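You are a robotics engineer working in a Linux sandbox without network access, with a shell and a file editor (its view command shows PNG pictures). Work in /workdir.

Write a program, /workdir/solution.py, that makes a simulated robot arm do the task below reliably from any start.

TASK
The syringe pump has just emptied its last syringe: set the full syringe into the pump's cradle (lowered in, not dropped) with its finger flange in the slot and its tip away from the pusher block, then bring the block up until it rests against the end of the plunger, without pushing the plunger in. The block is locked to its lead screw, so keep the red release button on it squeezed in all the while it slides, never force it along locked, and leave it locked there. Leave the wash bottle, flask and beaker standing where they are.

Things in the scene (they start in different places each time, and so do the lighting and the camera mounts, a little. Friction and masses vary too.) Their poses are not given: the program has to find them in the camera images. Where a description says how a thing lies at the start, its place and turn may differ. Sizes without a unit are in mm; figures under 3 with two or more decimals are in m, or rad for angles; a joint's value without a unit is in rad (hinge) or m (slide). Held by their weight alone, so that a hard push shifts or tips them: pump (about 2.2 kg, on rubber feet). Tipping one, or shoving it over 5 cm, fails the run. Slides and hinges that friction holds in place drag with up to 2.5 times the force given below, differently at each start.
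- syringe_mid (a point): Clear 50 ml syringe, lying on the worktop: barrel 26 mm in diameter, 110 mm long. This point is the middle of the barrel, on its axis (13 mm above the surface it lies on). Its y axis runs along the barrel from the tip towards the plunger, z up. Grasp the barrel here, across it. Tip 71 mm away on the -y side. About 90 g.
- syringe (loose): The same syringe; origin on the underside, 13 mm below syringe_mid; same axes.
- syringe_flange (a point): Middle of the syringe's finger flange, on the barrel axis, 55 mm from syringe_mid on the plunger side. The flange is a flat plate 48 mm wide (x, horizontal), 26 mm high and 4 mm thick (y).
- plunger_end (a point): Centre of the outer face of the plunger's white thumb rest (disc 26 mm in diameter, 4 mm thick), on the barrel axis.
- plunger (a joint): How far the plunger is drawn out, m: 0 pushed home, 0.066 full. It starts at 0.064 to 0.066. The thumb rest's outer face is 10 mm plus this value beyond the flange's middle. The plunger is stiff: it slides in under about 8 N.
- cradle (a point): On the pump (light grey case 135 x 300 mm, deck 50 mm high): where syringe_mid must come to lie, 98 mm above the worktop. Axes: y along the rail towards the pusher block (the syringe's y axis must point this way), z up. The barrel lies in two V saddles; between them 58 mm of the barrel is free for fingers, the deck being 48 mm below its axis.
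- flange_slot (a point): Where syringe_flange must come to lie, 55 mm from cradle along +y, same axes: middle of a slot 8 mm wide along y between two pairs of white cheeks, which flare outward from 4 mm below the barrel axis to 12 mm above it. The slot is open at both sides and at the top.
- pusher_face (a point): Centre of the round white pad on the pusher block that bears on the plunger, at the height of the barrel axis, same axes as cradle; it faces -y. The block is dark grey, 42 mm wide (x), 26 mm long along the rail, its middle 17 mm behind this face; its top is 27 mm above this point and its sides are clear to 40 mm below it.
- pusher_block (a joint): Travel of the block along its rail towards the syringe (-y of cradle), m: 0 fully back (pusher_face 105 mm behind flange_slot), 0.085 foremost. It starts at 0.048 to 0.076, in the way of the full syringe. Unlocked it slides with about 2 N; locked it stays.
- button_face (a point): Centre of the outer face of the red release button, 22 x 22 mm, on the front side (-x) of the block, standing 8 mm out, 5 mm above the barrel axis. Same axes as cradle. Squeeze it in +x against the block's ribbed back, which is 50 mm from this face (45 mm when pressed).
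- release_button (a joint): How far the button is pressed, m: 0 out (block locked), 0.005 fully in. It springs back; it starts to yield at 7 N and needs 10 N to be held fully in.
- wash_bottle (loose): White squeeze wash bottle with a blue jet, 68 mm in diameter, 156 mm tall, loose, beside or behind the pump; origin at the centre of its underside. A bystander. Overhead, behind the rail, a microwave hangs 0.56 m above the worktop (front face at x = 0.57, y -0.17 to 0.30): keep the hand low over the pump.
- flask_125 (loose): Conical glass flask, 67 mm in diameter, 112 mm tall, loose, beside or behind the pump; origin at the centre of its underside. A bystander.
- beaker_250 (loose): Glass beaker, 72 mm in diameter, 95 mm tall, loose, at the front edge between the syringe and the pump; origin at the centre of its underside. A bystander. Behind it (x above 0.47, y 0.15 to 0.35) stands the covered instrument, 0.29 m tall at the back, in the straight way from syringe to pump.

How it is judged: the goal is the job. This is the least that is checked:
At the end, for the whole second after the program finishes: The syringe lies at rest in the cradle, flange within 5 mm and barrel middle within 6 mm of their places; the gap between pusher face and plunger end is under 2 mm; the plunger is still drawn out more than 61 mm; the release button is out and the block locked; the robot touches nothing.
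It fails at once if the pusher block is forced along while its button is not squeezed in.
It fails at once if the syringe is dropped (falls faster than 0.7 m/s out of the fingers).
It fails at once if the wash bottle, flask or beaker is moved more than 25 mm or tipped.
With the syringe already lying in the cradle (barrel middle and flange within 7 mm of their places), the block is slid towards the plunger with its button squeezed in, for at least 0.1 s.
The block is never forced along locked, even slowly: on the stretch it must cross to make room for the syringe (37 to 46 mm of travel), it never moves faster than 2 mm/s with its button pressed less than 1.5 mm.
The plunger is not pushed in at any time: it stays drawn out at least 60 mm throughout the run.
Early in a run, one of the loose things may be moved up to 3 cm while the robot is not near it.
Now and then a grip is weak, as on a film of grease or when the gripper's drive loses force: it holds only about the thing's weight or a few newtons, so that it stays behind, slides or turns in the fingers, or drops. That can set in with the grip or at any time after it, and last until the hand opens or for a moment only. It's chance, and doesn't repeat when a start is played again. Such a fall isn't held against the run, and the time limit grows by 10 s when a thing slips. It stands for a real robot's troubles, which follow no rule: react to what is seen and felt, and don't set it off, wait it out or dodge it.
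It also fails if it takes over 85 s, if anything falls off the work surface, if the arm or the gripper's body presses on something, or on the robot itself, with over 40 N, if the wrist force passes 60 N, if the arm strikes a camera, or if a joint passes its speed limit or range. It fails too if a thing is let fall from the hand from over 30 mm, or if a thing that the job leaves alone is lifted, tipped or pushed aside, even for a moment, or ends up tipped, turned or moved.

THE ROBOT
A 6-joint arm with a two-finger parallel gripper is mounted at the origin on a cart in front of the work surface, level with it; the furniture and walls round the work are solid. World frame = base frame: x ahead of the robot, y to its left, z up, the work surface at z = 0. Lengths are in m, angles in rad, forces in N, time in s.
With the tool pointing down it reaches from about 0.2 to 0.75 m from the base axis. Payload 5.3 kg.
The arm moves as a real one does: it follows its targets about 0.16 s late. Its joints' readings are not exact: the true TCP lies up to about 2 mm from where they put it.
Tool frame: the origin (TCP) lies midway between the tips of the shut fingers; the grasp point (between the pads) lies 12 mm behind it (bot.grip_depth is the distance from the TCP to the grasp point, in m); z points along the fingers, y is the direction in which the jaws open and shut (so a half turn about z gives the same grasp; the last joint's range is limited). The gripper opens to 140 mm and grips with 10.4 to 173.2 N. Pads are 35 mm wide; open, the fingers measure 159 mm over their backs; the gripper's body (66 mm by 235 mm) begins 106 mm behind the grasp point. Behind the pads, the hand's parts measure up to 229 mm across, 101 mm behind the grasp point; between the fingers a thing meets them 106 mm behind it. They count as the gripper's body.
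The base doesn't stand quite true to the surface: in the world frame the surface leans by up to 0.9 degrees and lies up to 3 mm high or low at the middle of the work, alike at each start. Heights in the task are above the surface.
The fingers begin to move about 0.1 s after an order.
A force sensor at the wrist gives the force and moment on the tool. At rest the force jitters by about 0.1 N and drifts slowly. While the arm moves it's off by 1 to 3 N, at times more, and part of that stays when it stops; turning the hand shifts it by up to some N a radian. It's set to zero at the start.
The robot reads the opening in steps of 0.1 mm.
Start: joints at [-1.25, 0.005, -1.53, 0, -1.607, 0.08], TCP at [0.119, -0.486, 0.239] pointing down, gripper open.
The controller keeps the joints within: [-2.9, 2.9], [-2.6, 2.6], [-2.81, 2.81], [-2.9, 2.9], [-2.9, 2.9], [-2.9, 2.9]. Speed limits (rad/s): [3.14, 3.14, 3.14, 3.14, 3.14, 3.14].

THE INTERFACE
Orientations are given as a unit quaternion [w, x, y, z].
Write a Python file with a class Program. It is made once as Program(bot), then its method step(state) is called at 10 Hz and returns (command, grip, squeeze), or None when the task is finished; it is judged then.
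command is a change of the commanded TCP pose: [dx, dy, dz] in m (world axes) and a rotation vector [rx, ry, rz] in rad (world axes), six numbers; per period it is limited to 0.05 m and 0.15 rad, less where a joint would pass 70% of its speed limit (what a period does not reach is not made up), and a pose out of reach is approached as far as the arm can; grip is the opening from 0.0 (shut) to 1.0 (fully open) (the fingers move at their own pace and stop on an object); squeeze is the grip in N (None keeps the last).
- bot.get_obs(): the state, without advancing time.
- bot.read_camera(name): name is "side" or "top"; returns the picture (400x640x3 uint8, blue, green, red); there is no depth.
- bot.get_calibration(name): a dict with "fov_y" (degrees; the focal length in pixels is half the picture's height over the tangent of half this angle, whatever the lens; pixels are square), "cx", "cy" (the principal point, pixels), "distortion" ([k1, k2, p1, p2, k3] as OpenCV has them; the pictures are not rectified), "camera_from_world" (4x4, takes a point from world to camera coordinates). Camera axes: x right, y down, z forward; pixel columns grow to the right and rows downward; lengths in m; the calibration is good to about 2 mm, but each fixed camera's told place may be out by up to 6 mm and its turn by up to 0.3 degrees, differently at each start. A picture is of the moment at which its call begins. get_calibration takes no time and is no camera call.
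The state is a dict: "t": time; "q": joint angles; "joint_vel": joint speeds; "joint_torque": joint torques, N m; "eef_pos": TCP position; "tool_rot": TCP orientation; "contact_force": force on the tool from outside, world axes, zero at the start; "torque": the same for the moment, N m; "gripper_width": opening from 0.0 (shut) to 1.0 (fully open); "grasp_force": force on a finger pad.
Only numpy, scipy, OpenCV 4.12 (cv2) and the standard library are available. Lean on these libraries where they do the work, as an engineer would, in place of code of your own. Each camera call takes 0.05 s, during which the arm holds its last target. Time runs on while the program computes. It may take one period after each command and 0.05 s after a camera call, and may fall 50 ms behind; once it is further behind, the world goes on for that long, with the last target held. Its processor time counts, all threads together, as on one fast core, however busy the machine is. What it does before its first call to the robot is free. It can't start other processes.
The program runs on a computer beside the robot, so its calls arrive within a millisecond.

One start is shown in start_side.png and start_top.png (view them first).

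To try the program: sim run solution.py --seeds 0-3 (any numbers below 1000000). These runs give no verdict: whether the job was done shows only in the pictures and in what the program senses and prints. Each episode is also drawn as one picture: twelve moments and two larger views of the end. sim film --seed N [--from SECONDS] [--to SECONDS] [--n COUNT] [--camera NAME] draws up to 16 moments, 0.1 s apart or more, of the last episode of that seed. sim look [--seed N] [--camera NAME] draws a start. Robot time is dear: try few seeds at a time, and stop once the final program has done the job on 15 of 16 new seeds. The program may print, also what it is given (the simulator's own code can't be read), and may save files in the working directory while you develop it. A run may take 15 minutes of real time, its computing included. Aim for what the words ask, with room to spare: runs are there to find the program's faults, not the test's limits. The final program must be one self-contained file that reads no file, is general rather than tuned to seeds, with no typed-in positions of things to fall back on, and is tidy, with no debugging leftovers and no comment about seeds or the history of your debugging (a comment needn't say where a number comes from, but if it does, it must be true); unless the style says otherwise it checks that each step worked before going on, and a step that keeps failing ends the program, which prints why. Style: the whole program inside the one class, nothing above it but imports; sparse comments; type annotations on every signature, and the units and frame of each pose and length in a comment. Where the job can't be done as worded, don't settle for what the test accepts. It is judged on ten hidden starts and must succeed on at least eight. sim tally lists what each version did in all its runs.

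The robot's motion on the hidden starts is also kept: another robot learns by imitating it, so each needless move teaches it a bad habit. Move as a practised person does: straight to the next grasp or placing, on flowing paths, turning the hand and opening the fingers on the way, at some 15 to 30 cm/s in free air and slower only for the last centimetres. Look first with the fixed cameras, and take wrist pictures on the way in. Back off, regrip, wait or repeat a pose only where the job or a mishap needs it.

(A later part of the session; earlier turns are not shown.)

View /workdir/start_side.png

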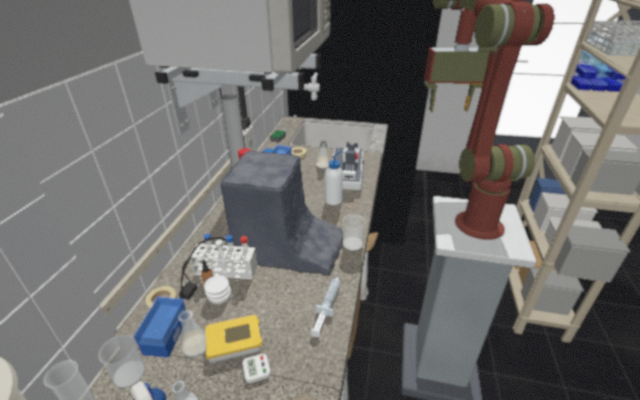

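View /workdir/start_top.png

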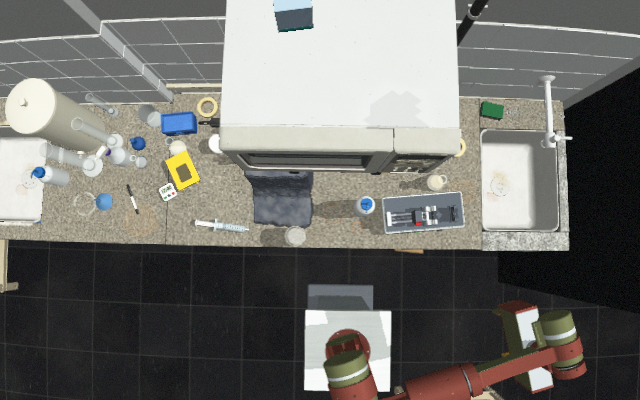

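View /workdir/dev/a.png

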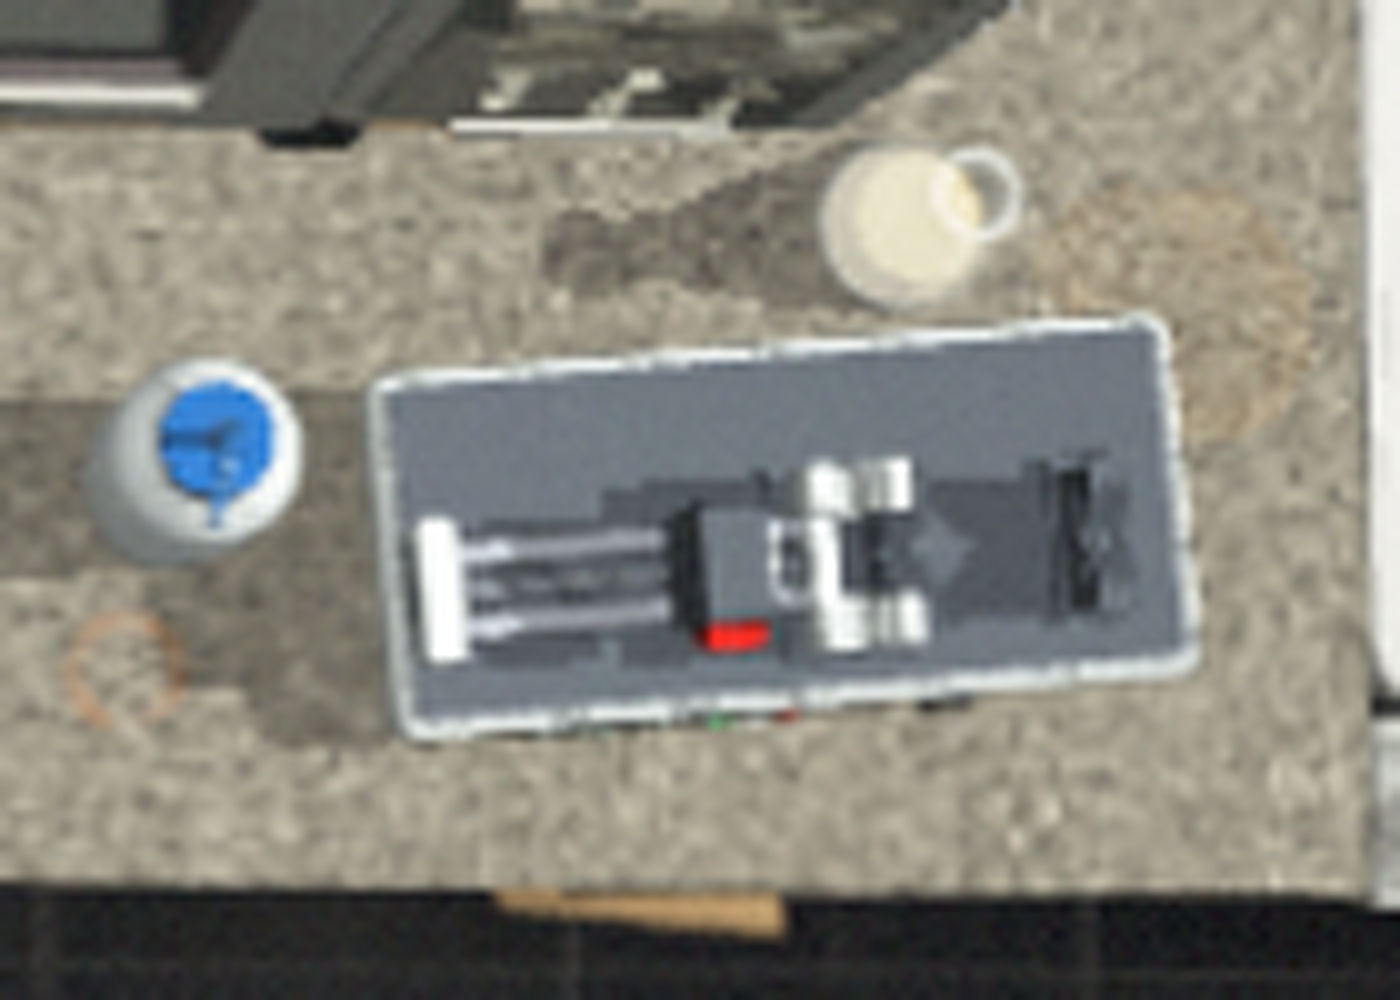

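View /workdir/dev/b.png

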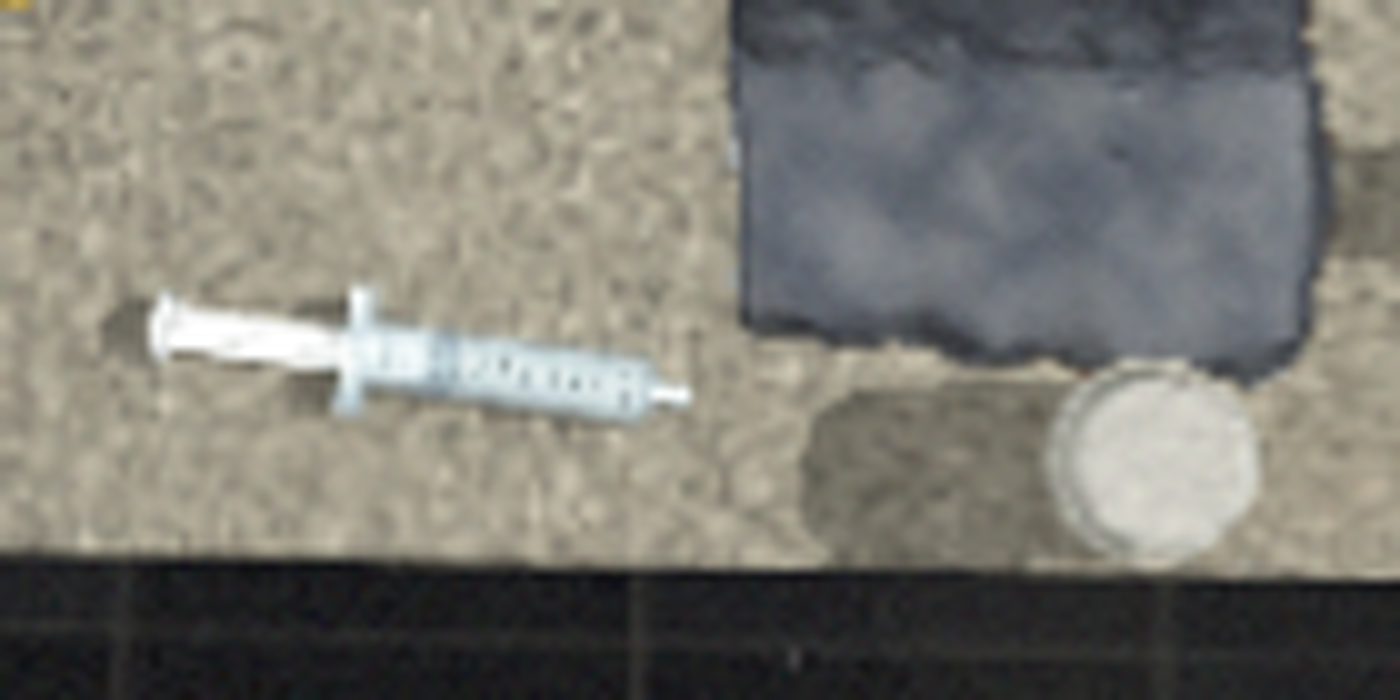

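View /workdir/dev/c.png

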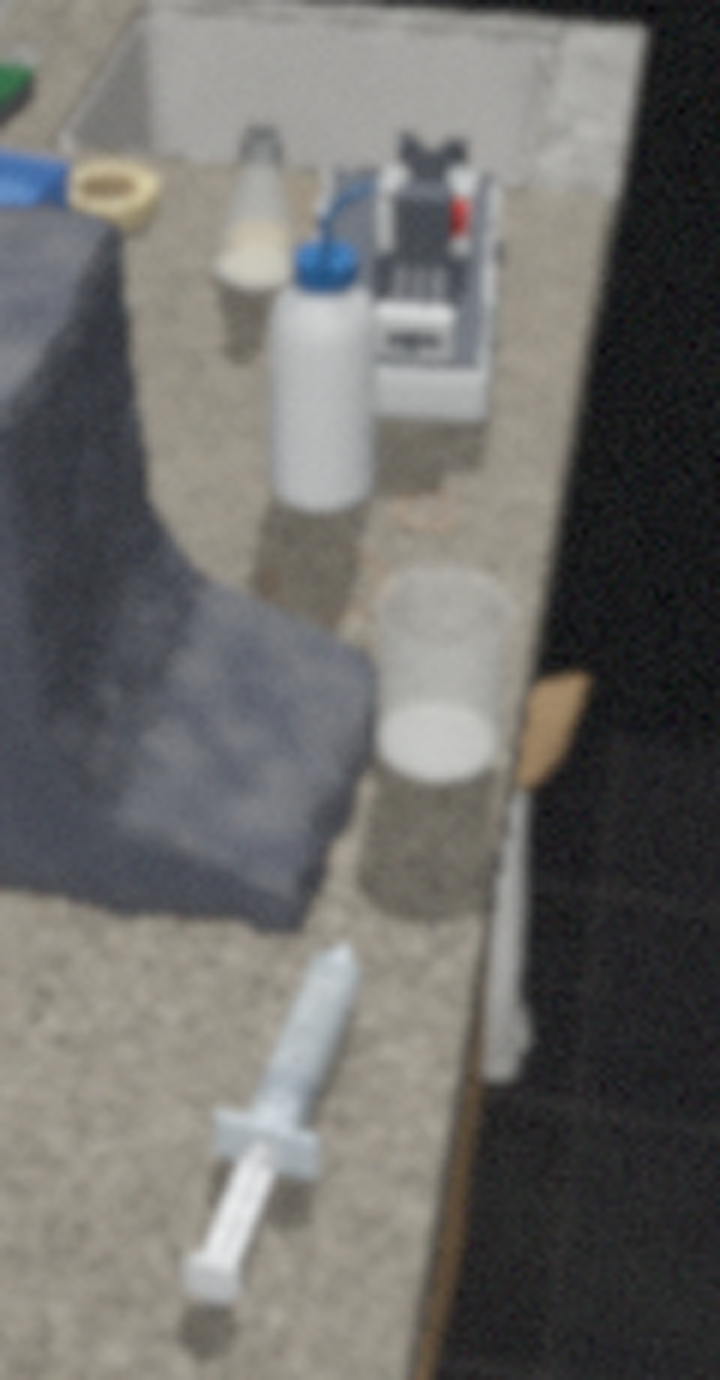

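```bash
cd /workdir; mkdir -p dev/data; cat > dev/cap.py <<'E'
import numpy as np, pickle, time, os
class Program:
    def __init__(s,bot):
        s.bot=bot
    def step(s,st):
        b=s.bot
        d={'st':st}
        for c in('top','side'):
            d[c]=[b.read_camera(c) for i in range(3)]
            d[c+'_cal']=b.get_calibration(c)
        n=len(os.listdir('/workdir/dev/data'))
        tag='%06d'%(abs(d['top_cal']['camera_from_world'][0][3])*1e6)
        pickle.dump(d,open('/workdir/dev/data/%s.pkl'%tag,'wb'))
        print(tag,st,d['top_cal'],d['side_cal'],b.grip_depth,[a for a in dir(b) if a[0]!='_'])
        return None
E
time sim run dev/cap.py --seeds 0-7; ls dev/data pics
```

```text
seed 0: ran (1.6 s)
  peaks (forces smoothed over 0.04 s; joint_speed as a share of its limit): {'wrist_N': 0.06, 'joint_speed': 0.0}
  printed:
    103713 {'t': 0.0, 'q': array([-1.24980832e+00,  5.59845852e-03, -1.53023708e+00,  1.57224945e-04,
           -1.60670044e+00,  8.01919671e-02]), 'joint_vel': array([ 0.0003424 , -0.00016876, -0.00089784, -0.00042696, -0.00031554,
            0.00013922]), 'joint_torque': array([ 3.00447880e-01, -2.84077822e+01,  3.43677870e+01, -1.56846532e+00,
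            2.70346981e-03,  8.43875053e-03]), 'eef_pos': array([ 0.11923358, -0.48530639,  0.23803404]), 'tool_rot': array([-3.25885370e-04,  7.86918325e-01, -6.17056983e-01, -3.49913322e-04]), 'contact_force': array([0., 0., 0.]), 'torque': array([-3.90393563e-05, -5.49296216e-04,  3.32274994e-04]), 'grasp_force': 0.0, 'gripper_width': 0.9998788310762652} {'fov_y': 47.606185726082124, 'cx': 321.0367397956145, 'cy': 198.39211753029684, 'distortion': array([-0.12973861,  0.        ,  0.        ,  0.        ,  0.        ]), 'camera_from_world': array([[ 0.00269259, -0.99999441,  0.00198477,  0.103714  ],
           [-0.9971324 , -0.00283498, -0.07562372,  0.56143682],
           [ 0.07562892, -0.00177546, -0.99713445,  1.64749096],
           [ 0.        ,  0.        ,  0.        ,  1.        ]])} {'fov_y': 56.07048767192669, 'cx': 317.62528804968775, 'cy': 202.37852395477432, 'distortion': array([0.02278227, 0.        , 0.        , 0.        , 0.        ]), 'camera_from_world': array([[-9.78891415e-01, -2.04377123e-01, -1.26038326e-03,
             5.41310053e-01],
           [-1.11070556e-01,  5.37143672e-01, -8.36145925e-01,
             9.07680366e-02],
           [ 1.71566105e-01, -8.18356076e-01, -5.48505610e-01,
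             1.34888083e+00],
           [ 0.00000000e+00,  0.00000000e+00,  0.00000000e+00,
             1.00000000e+00]])} 0.0115 ['PlanningError', 'get_calibration', 'get_obs', 'grip_depth', 'read_camera']
seed 1: ran (1.6 s)
  peaks (forces smoothed over 0.04 s; joint_speed as a share of its limit): {'wrist_N': 0.06, 'joint_speed': 0.0}
  printed:
    098723 {'t': 0.0, 'q': array([-1.24980465e+00,  5.60181714e-03, -1.53024219e+00,  1.53577019e-04,
           -1.60669941e+00,  8.02016607e-02]), 'joint_vel': array([-6.41907618e-05,  1.17862262e-04, -8.11119759e-04, -2.06730558e-04,
            8.15877739e-04,  6.52247494e-04]), 'joint_torque': array([ 3.04948896e-01, -2.84349998e+01,  3.43780599e+01, -1.56538289e+00,
            2.56396496e-02,  1.94650106e-02]), 'eef_pos': array([ 0.11923333, -0.48530482,  0.23803003]), 'tool_rot': array([-3.26415124e-04,  7.86916424e-01, -6.17059405e-01, -3.54021178e-04]), 'contact_force': array([0., 0., 0.]), 'torque': array([0.00636666, 0.00424419, 0.00239903]), 'grasp_force': 0.0, 'gripper_width': 0.9998788310762652} {'fov_y': 47.606185726082124, 'cx': 321.0367397956145, 'cy': 198.39211753029684, 'distortion': array([-0.12973861,  0.        ,  0.        ,  0.        ,  0.        ]), 'camera_from_world': array([[-0.01924238, -0.99980577,  0.00425953,  0.09872382],
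           [-0.99827783,  0.01897648, -0.05550921,  0.52536538],
           [ 0.0554176 , -0.00532033, -0.99844909,  1.65437099],
           [ 0.        ,  0.        ,  0.        ,  1.        ]])} {'fov_y': 56.07048767192669, 'cx': 317.62528804968775, 'cy': 202.37852395477432, 'distortion': array([0.02278227, 0.        , 0.        , 0.        , 0.        ]), 'camera_from_world': array([[-0.98225638, -0.18750368,  0.0038447 ,  0.53686792],
           [-0.10856452,  0.55177055, -0.82689963,  0.08359841],
           [ 0.15292533, -0.81264483, -0.56233639,  1.37355036],
           [ 0.        ,  0.        ,  0.        ,  1.        ]])} 0.0115 ['PlanningError', 'get_calibration', 'get_obs', 'grip_depth', 'read_camera']
seed 2: ran (1.6 s)
  peaks (forces smoothed over 0.04 s; joint_speed as a share of its limit): {'wrist_N': 0.06, 'joint_speed': 0.0}
  printed:
    109711 {'t': 0.0, 'q': array([-1.24979972e+00,  5.60194258e-03, -1.53023984e+00,  1.56883190e-04,
           -1.60670339e+00,  8.02046009e-02]), 'joint_vel': array([-1.37511798e-04, -2.49232098e-04,  6.48574701e-05,  2.98782571e-05,
            5.30982745e-04, -2.93107977e-04]), 'joint_torque': array([ 3.00522444e-01, -2.84532958e+01,  3.43669758e+01, -1.56887910e+00,
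            4.58683787e-03, -1.48149308e-02]), 'eef_pos': array([ 0.11923684, -0.48530309,  0.23803096]), 'tool_rot': array([-3.28275816e-04,  7.86917075e-01, -6.17058575e-01, -3.53842422e-04]), 'contact_force': array([0., 0., 0.]), 'torque': array([-9.77353852e-05,  9.24935946e-04,  6.97488141e-04]), 'grasp_force': 0.0, 'gripper_width': 0.9998788310762652} {'fov_y': 47.606185726082124, 'cx': 321.0367397956145, 'cy': 198.39211753029684, 'distortion': array([-0.12973861,  0.        ,  0.        ,  0.        ,  0.        ]), 'camera_from_world': array([[-0.02941886, -0.99955798, -0.00428709,  0.10971166],
           [-0.99684595,  0.02965476, -0.07361214,  0.54309966],
           [ 0.07370673,  0.00210798, -0.99727773,  1.67366985],
           [ 0.        ,  0.        ,  0.        ,  1.        ]])} {'fov_y': 56.07048767192669, 'cx': 317.62528804968775, 'cy': 202.37852395477432, 'distortion': array([0.02278227, 0.        , 0.        , 0.        , 0.        ]), 'camera_from_world': array([[-0.9788355 , -0.20433331, -0.01135633,  0.572047  ],
           [-0.1058166 ,  0.5528395 , -0.82654179,  0.08037474],
           [ 0.17516824, -0.80784676, -0.56276078,  1.3532723 ],
           [ 0.        ,  0.        ,  0.        ,  1.        ]])} 0.0115 ['PlanningError', 'get_calibration', 'get_obs', 'grip_depth', 'read_camera']
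seed 3: ran (1.6 s)
  peaks (forces smoothed over 0.04 s; joint_speed as a share of its limit): {'wrist_N': 0.06, 'joint_speed': 0.0}
  printed:
    097819 {'t': 0.0, 'q': array([-1.24980328e+00,  5.60128317e-03, -1.53024350e+00,  1.56466710e-04,
           -1.60669447e+00,  8.01997297e-02]), 'joint_vel': array([-2.34340331e-04,  3.07986372e-04, -2.44692104e-04,  1.46918309e-04,
            5.85659728e-05, -1.55033664e-04]), 'joint_torque': array([ 2.83150350e-01, -2.84840349e+01,  3.43622998e+01, -1.54559289e+00,
            1.43813786e-02, -2.84020156e-03]), 'eef_pos': array([ 0.11923568, -0.48530578,  0.23802949]), 'tool_rot': array([-3.26470131e-04,  7.86917477e-01, -6.17058064e-01, -3.51488341e-04]), 'contact_force': array([0., 0., 0.]), 'torque': array([-0.00501211,  0.00078504,  0.00382086]), 'grasp_force': 0.0, 'gripper_width': 0.9998788310762652} {'fov_y': 47.606185726082124, 'cx': 321.0367397956145, 'cy': 198.39211753029684, 'distortion': array([-0.12973861,  0.        ,  0.        ,  0.        ,  0.        ]), 'camera_from_world': array([[-1.25142229e-02, -9.99920378e-01, -1.62220471e-03,
             9.78198538e-02],
           [-9.98019705e-01,  1.25904186e-02, -6.16291318e-02,
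             5.39493288e-01],
           [ 6.16446490e-02,  8.47751573e-04, -9.98097800e-01,
             1.67409801e+00],
           [ 0.00000000e+00,  0.00000000e+00,  0.00000000e+00,
             1.00000000e+00]])} {'fov_y': 56.07048767192669, 'cx': 317.62528804968775, 'cy': 202.37852395477432, 'distortion': array([0.02278227, 0.        , 0.        , 0.        , 0.        ]), 'camera_from_world': array([[-0.96956412, -0.24255962,  0.03332036,  0.5533794 ],
           [-0.16407593,  0.54268888, -0.82375231,  0.10421213],
           [ 0.18172646, -0.80414775, -0.56596986,  1.34994992],
           [ 0.        ,  0.        ,  0.        ,  1.        ]])} 0.0115 ['PlanningError', 'get_calibration', 'get_obs', 'grip_depth', 'read_camera']
seed 4: ran (1.6 s)
  peaks (forces smoothed over 0.04 s; joint_speed as a share of its limit): {'wrist_N': 0.06, 'joint_speed': 0.0}
  printed:
    101329 {'t': 0.0, 'q': array([-1.24980379e+00,  5.60197144e-03, -1.53024087e+00,  1.59405297e-04,
           -1.60669864e+00,  8.01994799e-02]), 'joint_vel': array([-1.58764748e-05,  1.53445367e-04, -4.76275219e-04, -4.44708018e-04,
           -9.66557765e-05,  2.79084292e-04]), 'joint_torque': array([ 2.96902670e-01, -2.84694002e+01,  3.43622068e+01, -1.56064805e+00,
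           -1.39755263e-02, -1.12218277e-02]), 'eef_pos': array([ 0.1192364 , -0.48530476,  0.23803029]), 'tool_rot': array([-3.28310337e-04,  7.86917427e-01, -6.17058126e-01, -3.51607643e-04]), 'contact_force': array([0., 0., 0.]), 'torque': array([ 0.00088911, -0.00166293,  0.0077817 ]), 'grasp_force': 0.0, 'gripper_width': 0.9998788310762652} {'fov_y': 47.606185726082124, 'cx': 321.0367397956145, 'cy': 198.39211753029684, 'distortion': array([-0.12973861,  0.        ,  0.        ,  0.        ,  0.        ]), 'camera_from_world': array([[-0.03283551, -0.9994473 ,  0.00518904,  0.1013296 ],
           [-0.99649343,  0.03233781, -0.0771693 ,  0.56162799],
           [ 0.07695885, -0.00770474, -0.9970045 ,  1.63921906],
           [ 0.        ,  0.        ,  0.        ,  1.        ]])} {'fov_y': 56.07048767192669, 'cx': 317.62528804968775, 'cy': 202.37852395477432, 'distortion': array([0.02278227, 0.        , 0.        , 0.        , 0.        ]), 'camera_from_world': array([[-0.97125311, -0.23574135,  0.03306667,  0.55483655],
           [-0.15687867,  0.52939244, -0.8337462 ,  0.1294821 ],
           [ 0.17904321, -0.81496604, -0.55115685,  1.36173264],
           [ 0.        ,  0.        ,  0.        ,  1.        ]])} 0.0115 ['PlanningError', 'get_calibration', 'get_obs', 'grip_depth', 'read_camera']
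seed 5: ran (1.6 s)
  peaks (forces smoothed over 0.04 s; joint_speed as a share of its limit): {'wrist_N': 0.06, 'joint_speed': 0.0}
  printed:
    100247 {'t': 0.0, 'q': array([-1.24980300e+00,  5.59808547e-03, -1.53024183e+00,  1.50877926e-04,
           -1.60669795e+00,  8.01948750e-02]), 'joint_vel': array([ 0.00020815,  0.00063474, -0.00059568, -0.00070704,  0.00035593,
            0.00012998]), 'joint_torque': array([ 2.98955739e-01, -2.85074417e+01,  3.43414173e+01, -1.55108143e+00,
           -1.95463341e-02,  9.79954873e-03]), 'eef_pos': array([ 0.1192333 , -0.48530577,  0.23803222]), 'tool_rot': array([-3.23756358e-04,  7.86919000e-01, -6.17056123e-01, -3.52446191e-04]), 'contact_force': array([0., 0., 0.]), 'torque': array([-0.00748904, -0.00263398, -0.00063892]), 'grasp_force': 0.0, 'gripper_width': 0.9998788310762652} {'fov_y': 47.606185726082124, 'cx': 321.0367397956145, 'cy': 198.39211753029684, 'distortion': array([-0.12973861,  0.        ,  0.        ,  0.        ,  0.        ]), 'camera_from_world': array([[-0.01982331, -0.99980097,  0.00224664,  0.10024774],
           [-0.99642237,  0.01957157, -0.08221562,  0.5485922 ],
           [ 0.08215529, -0.00386838, -0.99661203,  1.6681714 ],
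           [ 0.        ,  0.        ,  0.        ,  1.        ]])} {'fov_y': 56.07048767192669, 'cx': 317.62528804968775, 'cy': 202.37852395477432, 'distortion': array([0.02278227, 0.        , 0.        , 0.        , 0.        ]), 'camera_from_world': array([[-0.9830693 , -0.18304999, -0.00821286,  0.55068119],
           [-0.09748588,  0.56044746, -0.82243246,  0.06114466],
           [ 0.15514913, -0.80770746, -0.56880348,  1.35446301],
           [ 0.        ,  0.        ,  0.        ,  1.        ]])} 0.0115 ['PlanningError', 'get_calibration', 'get_obs', 'grip_depth', 'read_camera']
seed 6: ran (1.6 s)
  peaks (forces smoothed over 0.04 s; joint_speed as a share of its limit): {'wrist_N': 0.06, 'joint_speed': 0.0}
  printed:
    069113 {'t': 0.0, 'q': array([-1.24980865e+00,  5.59748353e-03, -1.53024196e+00,  1.54894470e-04,
           -1.60670461e+00,  8.02039684e-02]), 'joint_vel': array([-2.69466939e-04,  5.21140112e-04, -2.65721708e-04, -4.91132357e-04,
           -1.36457251e-05,  3.22948679e-04]), 'joint_torque': array([ 2.90448452e-01, -2.84715909e+01,  3.43656025e+01, -1.54119705e+00,
            2.44511092e-02,  9.41758996e-03]), 'eef_pos': array([ 0.11923128, -0.48530315,  0.23803224]), 'tool_rot': array([-3.27139508e-04,  7.86914494e-01, -6.17061866e-01, -3.53922102e-04]), 'contact_force': array([0., 0., 0.]), 'torque': array([ 0.00092629, -0.00501179,  0.00345581]), 'grasp_force': 0.0, 'gripper_width': 0.9998788310762652} {'fov_y': 47.606185726082124, 'cx': 321.0367397956145, 'cy': 198.39211753029684, 'distortion': array([-0.12973861,  0.        ,  0.        ,  0.        ,  0.        ]), 'camera_from_world': array([[ 2.38366363e-02, -9.99715241e-01, -1.11862306e-03,
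             6.91137850e-02],
           [-9.97163392e-01, -2.36958542e-02, -7.14400174e-02,
             5.42032670e-01],
           [ 7.13931675e-02,  2.81833968e-03, -9.97444270e-01,
             1.67370267e+00],
           [ 0.00000000e+00,  0.00000000e+00,  0.00000000e+00,
             1.00000000e+00]])} {'fov_y': 56.07048767192669, 'cx': 317.62528804968775, 'cy': 202.37852395477432, 'distortion': array([0.02278227, 0.        , 0.        , 0.        , 0.        ]), 'camera_from_world': array([[-0.97576716, -0.2186258 ,  0.00901165,  0.5502744 ],
           [-0.13284942,  0.55920067, -0.81831879,  0.08025015],
           [ 0.17386628, -0.79968579, -0.57469396,  1.3571161 ],
           [ 0.        ,  0.        ,  0.        ,  1.        ]])} 0.0115 ['PlanningError', 'get_calibration', 'get_obs', 'grip_depth', 'read_camera']
seed 7: ran (1.6 s)
  peaks (forces smoothed over 0.04 s; joint_speed as a share of its limit): {'wrist_N': 0.06, 'joint_speed': 0.0}
  printed:
    076722 {'t': 0.0, 'q': array([-1.24980730e+00,  5.60209643e-03, -1.53024274e+00,  1.49470546e-04,
           -1.60669861e+00,  8.01960618e-02]), 'joint_vel': array([-1.86075638e-04,  3.64262924e-05, -2.77971024e-04, -1.29309230e-04,
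            6.62251247e-04, -2.00641148e-04]), 'joint_torque': array([ 2.96363718e-01, -2.84481894e+01,  3.43487791e+01, -1.52140255e+00,
           -1.13172474e-02, -2.87288247e-02]), 'eef_pos': array([ 0.11923041, -0.48530579,  0.23802985]), 'tool_rot': array([-3.24713705e-04,  7.86917289e-01, -6.17058303e-01, -3.55164776e-04]), 'contact_force': array([0., 0., 0.]), 'torque': array([ 0.00590601, -0.00205859, -0.00545304]), 'grasp_force': 0.0, 'gripper_width': 0.9998788310762652} {'fov_y': 47.606185726082124, 'cx': 321.0367397956145, 'cy': 198.39211753029684, 'distortion': array([-0.12973861,  0.        ,  0.        ,  0.        ,  0.        ]), 'camera_from_world': array([[-0.01552684, -0.99964301,  0.02174348,  0.0767224 ],
           [-0.99795876,  0.01414612, -0.06227515,  0.53801966],
           [ 0.06194533, -0.02266604, -0.99782214,  1.64900378],
           [ 0.        ,  0.        ,  0.        ,  1.        ]])} {'fov_y': 56.07048767192669, 'cx': 317.62528804968775, 'cy': 202.37852395477432, 'distortion': array([0.02278227, 0.        , 0.        , 0.        , 0.        ]), 'camera_from_world': array([[-0.97228421, -0.23205023,  0.0285675 ,  0.54462049],
           [-0.15101173,  0.53000814, -0.83443803,  0.11556059],
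           [ 0.17849053, -0.81562495, -0.55036086,  1.32608775],
           [ 0.        ,  0.        ,  0.        ,  1.        ]])} 0.0115 ['PlanningError', 'get_calibration', 'get_obs', 'grip_depth', 'read_camera']
8 run
dev/data:
069113.pkl
076722.pkl
097819.pkl
098723.pkl
100247.pkl
101329.pkl
103713.pkl
109711.pkl

pics:

real	0m22.233s
user	0m0.029s
sys	0m0.004s
```

```bash
cd /workdir; ls run; cat > dev/common.py <<'E'
import numpy as np,cv2,pickle,glob
def K(c):
    f=200/np.tan(np.radians(c['fov_y'])/2); return np.array([[f,0,c['cx']],[0,f,c['cy']],[0,0,1]])
def proj(c,P):
    T=np.asarray(c['camera_from_world']);P=np.asarray(P,float);p=P@T[:3,:3].T+T[:3,3]
    x=p[...,:2]/p[...,2:];r2=(x**2).sum(-1,keepdims=True);x=x*(1+c['distortion'][0]*r2);k=K(c)
    return x*k[0,0]+k[:2,2]
def ortho(img,c,x0,x1,y0,y1,z,res):
    xs=np.arange(x1,x0,-res);ys=np.arange(y1,y0,-res)
    X,Y=np.meshgrid(xs,ys,indexing='ij');uv=proj(c,np.stack([X,Y,X*0+z],-1)).astype(np.float32)
    return cv2.remap(img,uv[...,0],uv[...,1],cv2.INTER_CUBIC)
tags='103713 098723 109711 097819 101329 100247 069113 076722'.split()
def load(t): return pickle.load(open('/workdir/dev/data/%s.pkl'%t,'rb'))
E
cd dev; python3 -c "
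from common import *
o=[];p=[]
for t in tags:
    d=load(t);im=np.mean(d['top'],0).astype(np.uint8)
    print(np.std(np.array(d['top'],float),0,ddof=1).mean(),np.std(np.array(d['side'],float),0,ddof=1).mean(), np.linalg.inv(d['top_cal']['camera_from_world'])[:3,3],np.linalg.inv(d['side_cal']['camera_from_world'])[:3,3])
    o.append(ortho(im,d['top_cal'],.3,.7,-.5,.8,0.0,.0013))
    p.append(ortho(im,d['top_cal'],.37,.6,-.4,.0,0.05,.0005))
cv2.imwrite('a.png',np.vstack([np.hstack(o[i:i+2]) for i in range(0,8,2)]))
cv2.imwrite('b.png',np.vstack([np.hstack(p[i:i+2]) for i in range(0,8,2)]))
"
```

View /workdir/dev/a.png

View /workdir/dev/b.png

```text
1.7527585992037809 1.5582380690098592 [0.43494962 0.10823013 1.68502208] [0.30854319 1.16574074 0.81644629]
1.8516138739277306 1.5100858249172657 [0.43467901 0.09753685 1.68054731] [0.32636712 1.17074618 0.83946075]
1.8424277729383547 1.4791497743318371 [0.42125356 0.09002961 1.70956274] [0.33139456 1.16569057 0.83449802]
1.795349861416873 1.6059392879204006 [0.43644989 0.0896004  1.70432073] [0.3083139  1.16323193 0.83143715]
1.8876527187713006 1.6558672911979113 [0.4368334  0.09574153 1.67712341] [0.31539072 1.17201694 0.84013689]
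1.921786219324418 1.783594116467776 [0.41156768 0.09594411 1.70739732] [0.33717475 1.1605437  0.82523331]
1.9472822309464146 1.6225563457927972 [0.41935676 0.07722097 1.70822528] [0.31164415 1.16069471 0.84063775]
2.054471091778686 1.6242929701618727 [0.4359646  0.1064605  1.67724952] [0.31028281 1.14672151 0.8106965 ]
ls: cannot access 'run': No such file or directory
```

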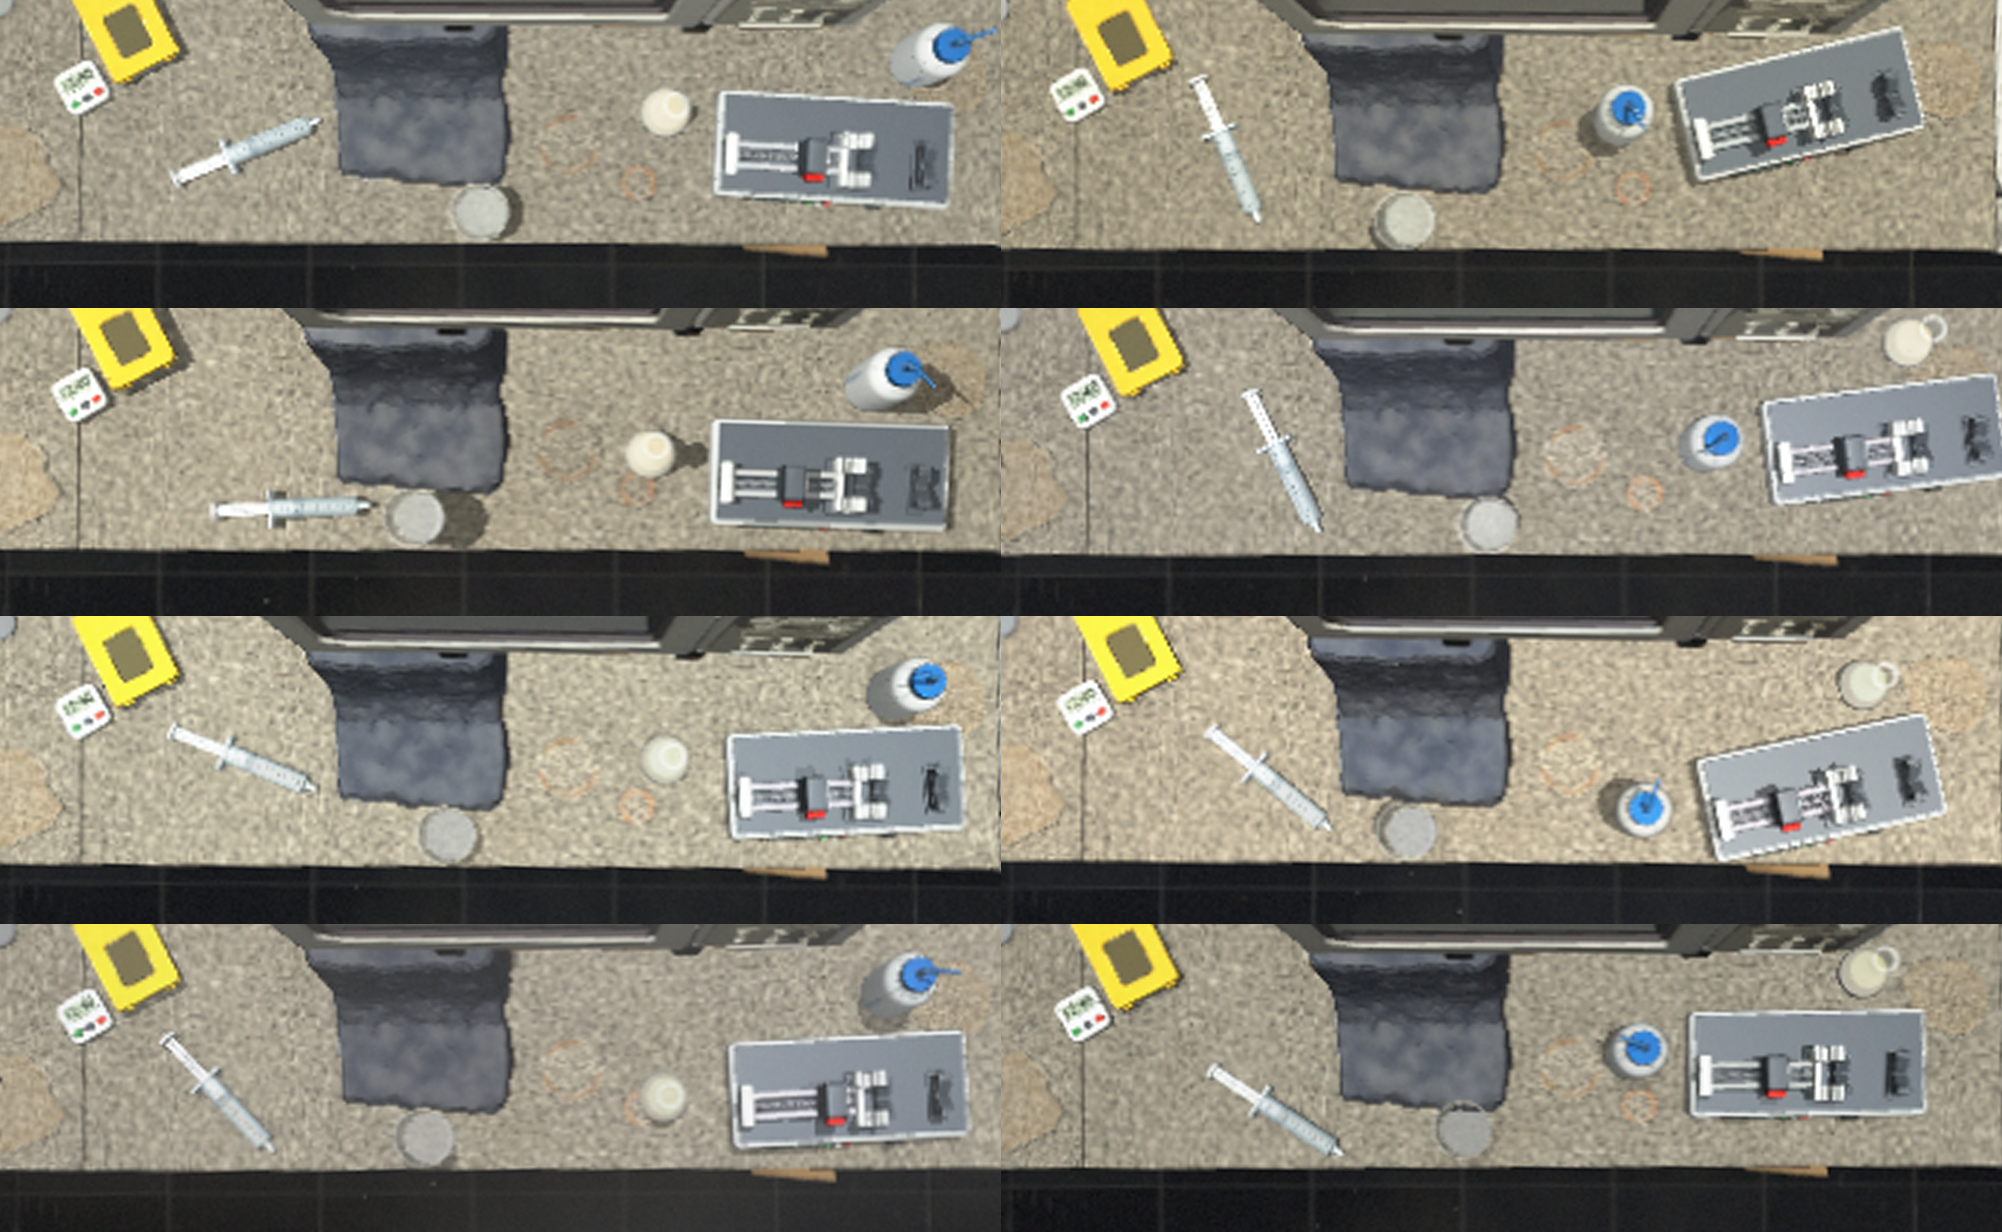

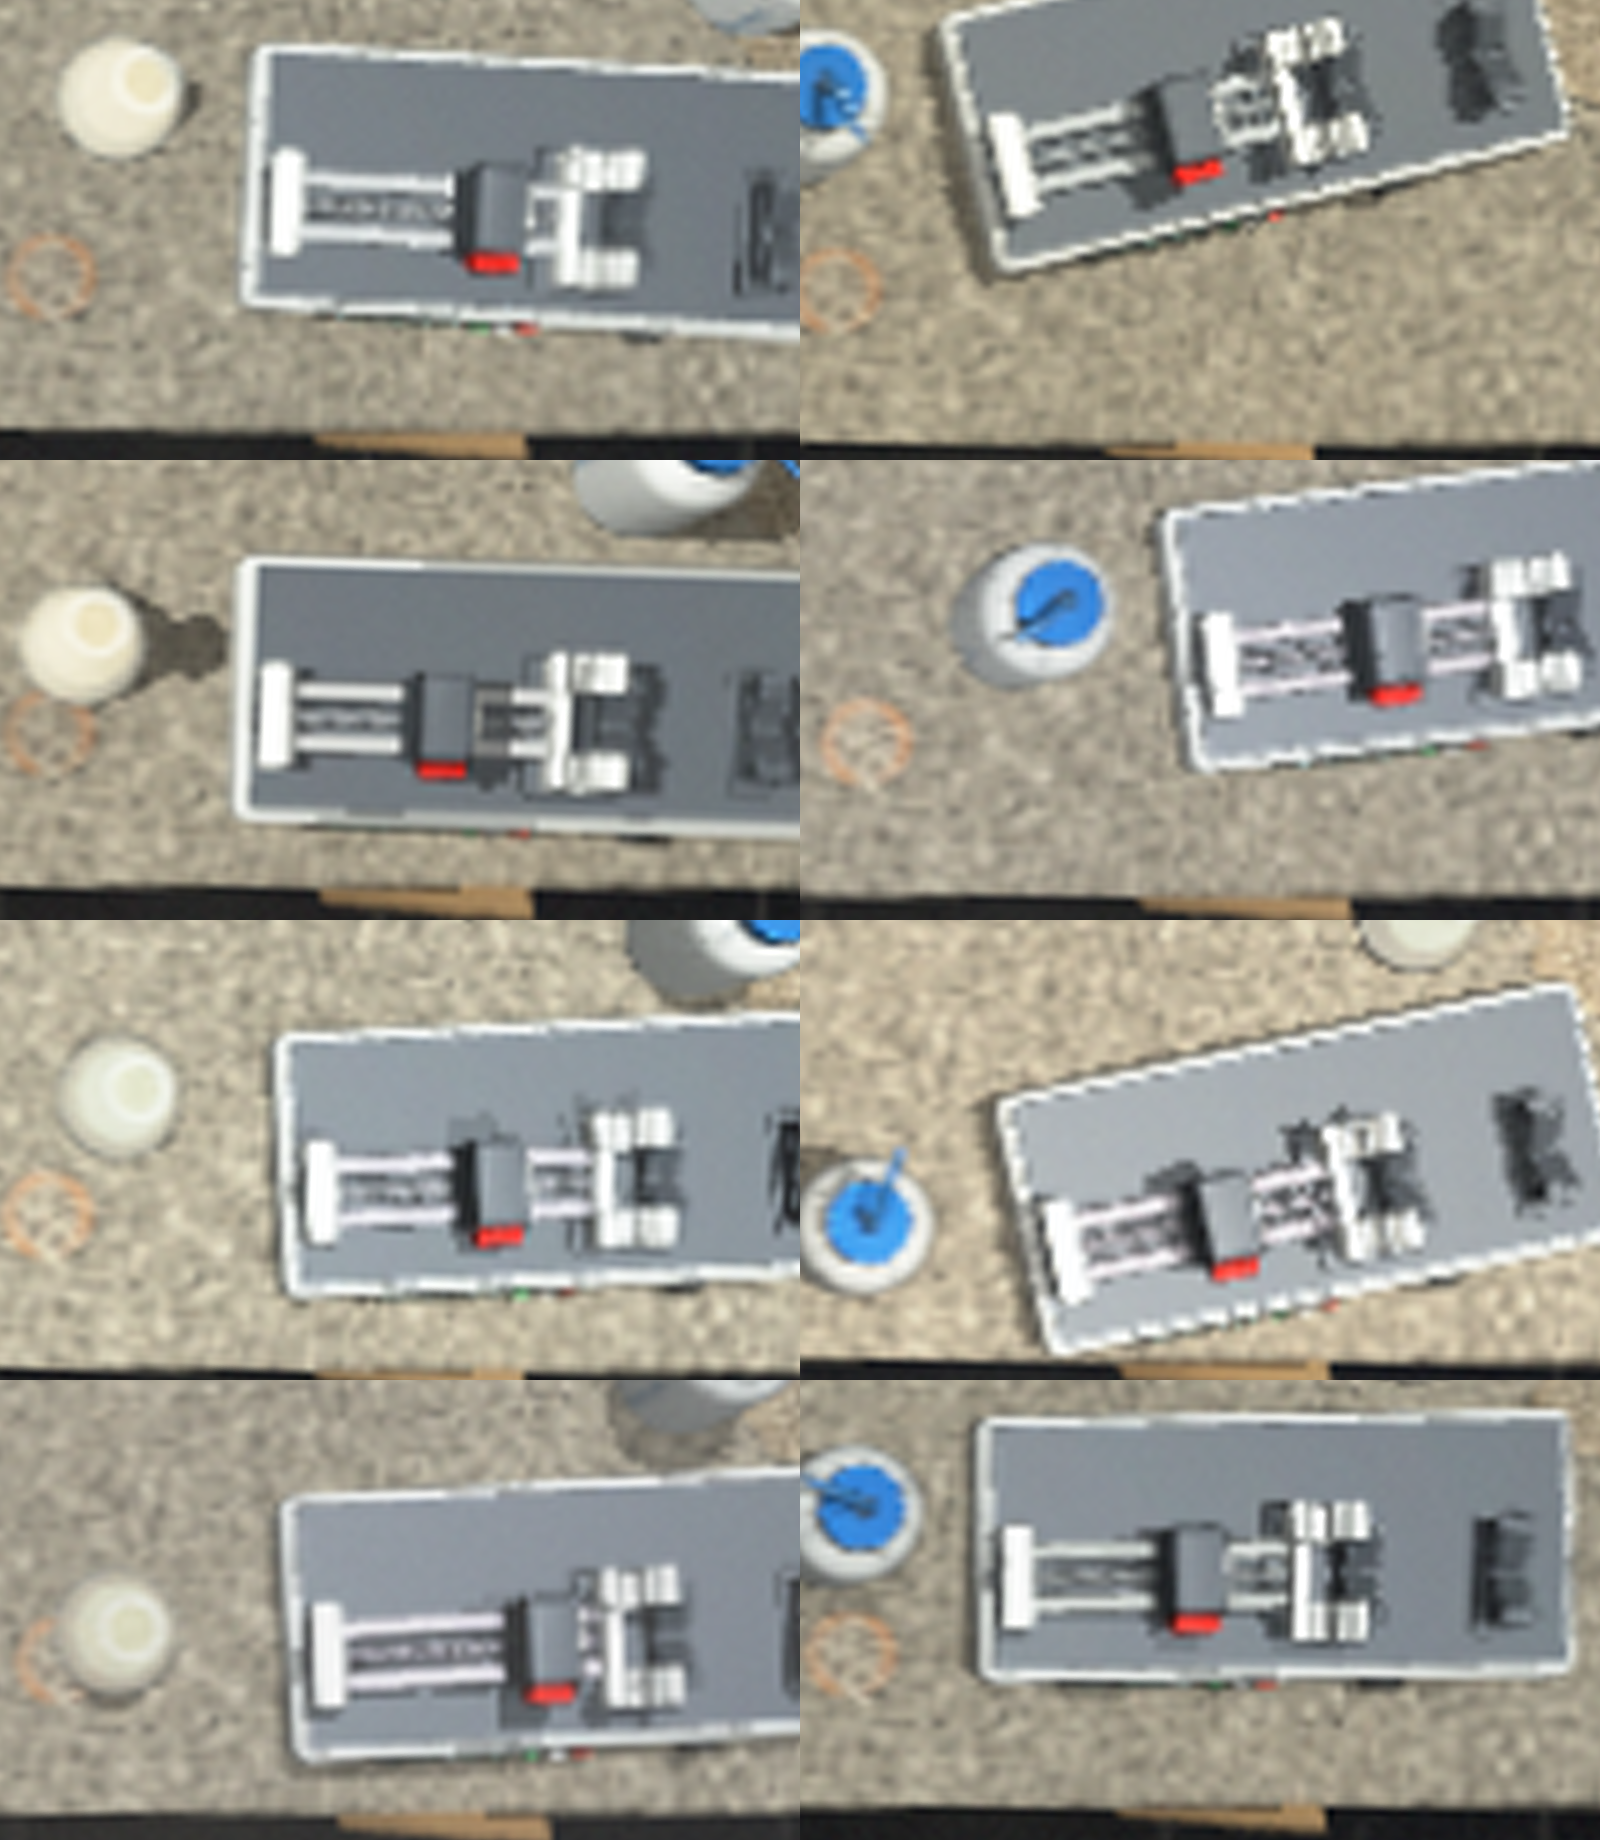

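```bash
cd /workdir/dev; cat > p1.py <<'E'
from common import *
import time
from scipy import optimize, ndimage
def rot(a): c,s=np.cos(a),np.sin(a); return np.array([[c,-s],[s,c]])
def samp(img,c,P):
    uv=proj(c,P).astype(np.float32); sh=uv.shape[:-1]
    return ndimage.map_coordinates(img,[uv[...,1],uv[...,0]],order=1,mode='nearest')
def local(img,c,pose,xs,ys,z):
    X,Y=np.meshgrid(xs,ys,indexing='ij');xy=np.stack([X,Y],-1)@rot(pose[2]).T+pose[:2]
    uv=proj(c,np.dstack([xy,X*0+z])).astype(np.float32)
    return cv2.remap(img,uv[...,0],uv[...,1],cv2.INTER_CUBIC)
def find_pump(img,c):
    f=img.astype(np.float32);g=f.mean(2)
    res=.004;xs=np.arange(.3,.75,res);ys=np.arange(-.6,.2,res)
    o=local(g,c,np.zeros(3),xs,ys,.05)
    r=np.clip(o-cv2.medianBlur(o,5),0,50)
    best=(-1,)
    u=np.arange(-42,43)*res;U,V=np.meshgrid(u,u,indexing='ij')
    for a in np.radians(np.arange(-30,31,2)):
        p=np.stack([U,V],-1)@rot(a);dd=np.maximum(abs(p[...,0])-.065,abs(p[...,1])-.1475)
        t=np.exp(-(dd/.004)**2).astype(np.float32)
        m=cv2.filter2D(r,-1,t/t.sum());_,v,_,l=cv2.minMaxLoc(m)
        if v>best[0]:best=(v,xs[l[1]],ys[l[0]],a)
    pose=np.array(best[1:])
    for it in range(3):
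        rows=[];rhs=[]
        for n,h,L in (((1,0),.0635,.135),((-1,0),.0635,.135),((0,1),.146,.055),((0,-1),.146,.055)):
            n=np.array(n,float);t=np.array([-n[1],n[0]]);s=np.arange(-L,L+1e-6,.005);d=np.arange(-.009,.0091,.0005)
            p=(h+d[None,:,None])*n+s[:,None,None]*t
            P=np.dstack([p@rot(pose[2]).T+pose[:2],p[...,0]*0+.05])
            pr=samp(g,c,P);gr=np.gradient(ndimage.gaussian_filter1d(pr,2,axis=1),axis=1)
            w=np.clip(gr-.5*gr.max(1,keepdims=True),0,None);e=(w*d).sum(1)/(w.sum(1)+1e-9)
            for si,ei in zip(s,e): rows.append([n[0],n[1],-si,abs(n[0]),abs(n[1])]);rhs.append(ei)
        A=np.array(rows);b=np.array(rhs)
        x=optimize.least_squares(lambda x:A@x-b,np.zeros(5),loss='cauchy',f_scale=.001).x
        pose[:2]+=rot(pose[2])@x[:2];pose[2]+=x[2]
    return pose,best[0],x[3:],np.median(abs(A@x-b))
if __name__=='__main__':
  av=[];a2=[]
  for t in tags:
    d=load(t);t0=time.time();r=find_pump(d['top'][0],d['top_cal']);print(r,time.time()-t0, find_pump(d['top'][1],d['top_cal'])[0]-r[0])
    av.append(local(np.mean(d['top'],0).astype(np.float32),d['top_cal'],r[0],np.arange(.08,-.08,-.00025),np.arange(.17,-.17,-.00025),.05))
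    a2.append(local(np.mean(d['top'],0).astype(np.float32),d['top_cal'],r[0],np.arange(.08,-.08,-.00025),np.arange(.17,-.17,-.00025),.105))
  out=[]
  for a in (av,a2):
    m=np.clip(np.mean(a,0),0,255).astype(np.uint8)
    for k in range(-16,17,2): u=int((.17-k*.01)/.00025);cv2.line(m,(u,0),(u,30),(0,0,255));cv2.putText(m,str(k*10),(u,45),0,.45,(0,0,255))
    for k in range(-7,8): u=int((.08-k*.01)/.00025);cv2.line(m,(0,u),(30,u),(0,0,255));cv2.putText(m,str(k*10),(30,u),0,.45,(0,0,255))
    out.append(m)
  cv2.imwrite('a.png',np.vstack(out))
E
python3 p1.py
```

View /workdir/dev/a.png

```text
(array([ 0.50541522, -0.27390302, -0.05610551]), 26.37429428100586, array([-0.00290123, -0.00321646]), np.float64(0.0005268288964869964)) 0.07038712501525879 [1.16553786e-05 2.55599142e-05 1.69699060e-04]
(array([ 0.56185606, -0.22913212,  0.23318169]), 24.303068161010742, array([-0.00248506, -0.00371337]), np.float64(0.0005416935833067701)) 0.06132793426513672 [-2.80028123e-05  3.59169872e-05 -2.72465144e-05]
(array([ 0.48271669, -0.26925997, -0.02865375]), 23.30891227722168, array([-0.00266989, -0.00287402]), np.float64(0.0002736056568803419)) 0.0645148754119873 [4.94364210e-06 3.54111225e-04 5.51362939e-05]
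(array([ 0.52826306, -0.33723504,  0.12482641]), 24.929126739501953, array([-0.00250134, -0.00231356]), np.float64(0.0007429632840160045)) 0.06310653686523438 [-2.86630047e-06 -6.15582947e-06 -1.80338213e-04]
(array([ 0.4845197 , -0.28888399,  0.04269181]), 25.122310638427734, array([-0.00318991, -0.00390853]), np.float64(0.0005768482533970625)) 0.06729555130004883 [ 5.02494078e-06 -2.65035423e-05  2.08362104e-04]
(array([ 0.47793574, -0.25628423,  0.21044069]), 22.201034545898438, array([-0.00221729, -0.00351147]), np.float64(0.000867724264439244)) 0.0697636604309082 [-9.24518767e-06 -3.89865416e-06  1.38625483e-04]
(array([ 0.48516481, -0.29346536,  0.05905661]), 24.188793182373047, array([-0.00267506, -0.00264219]), np.float64(0.0005626788874135329)) 0.06561088562011719 [ 2.01201925e-05 -1.52878891e-04 -4.58105222e-04]
(array([ 0.51766419, -0.23854887,  0.01515356]), 23.517221450805664, array([-0.00251339, -0.00336361]), np.float64(0.0006134964157178144)) 0.06668949127197266 [-3.94626872e-05  3.84732753e-05  1.06016995e-04]
```

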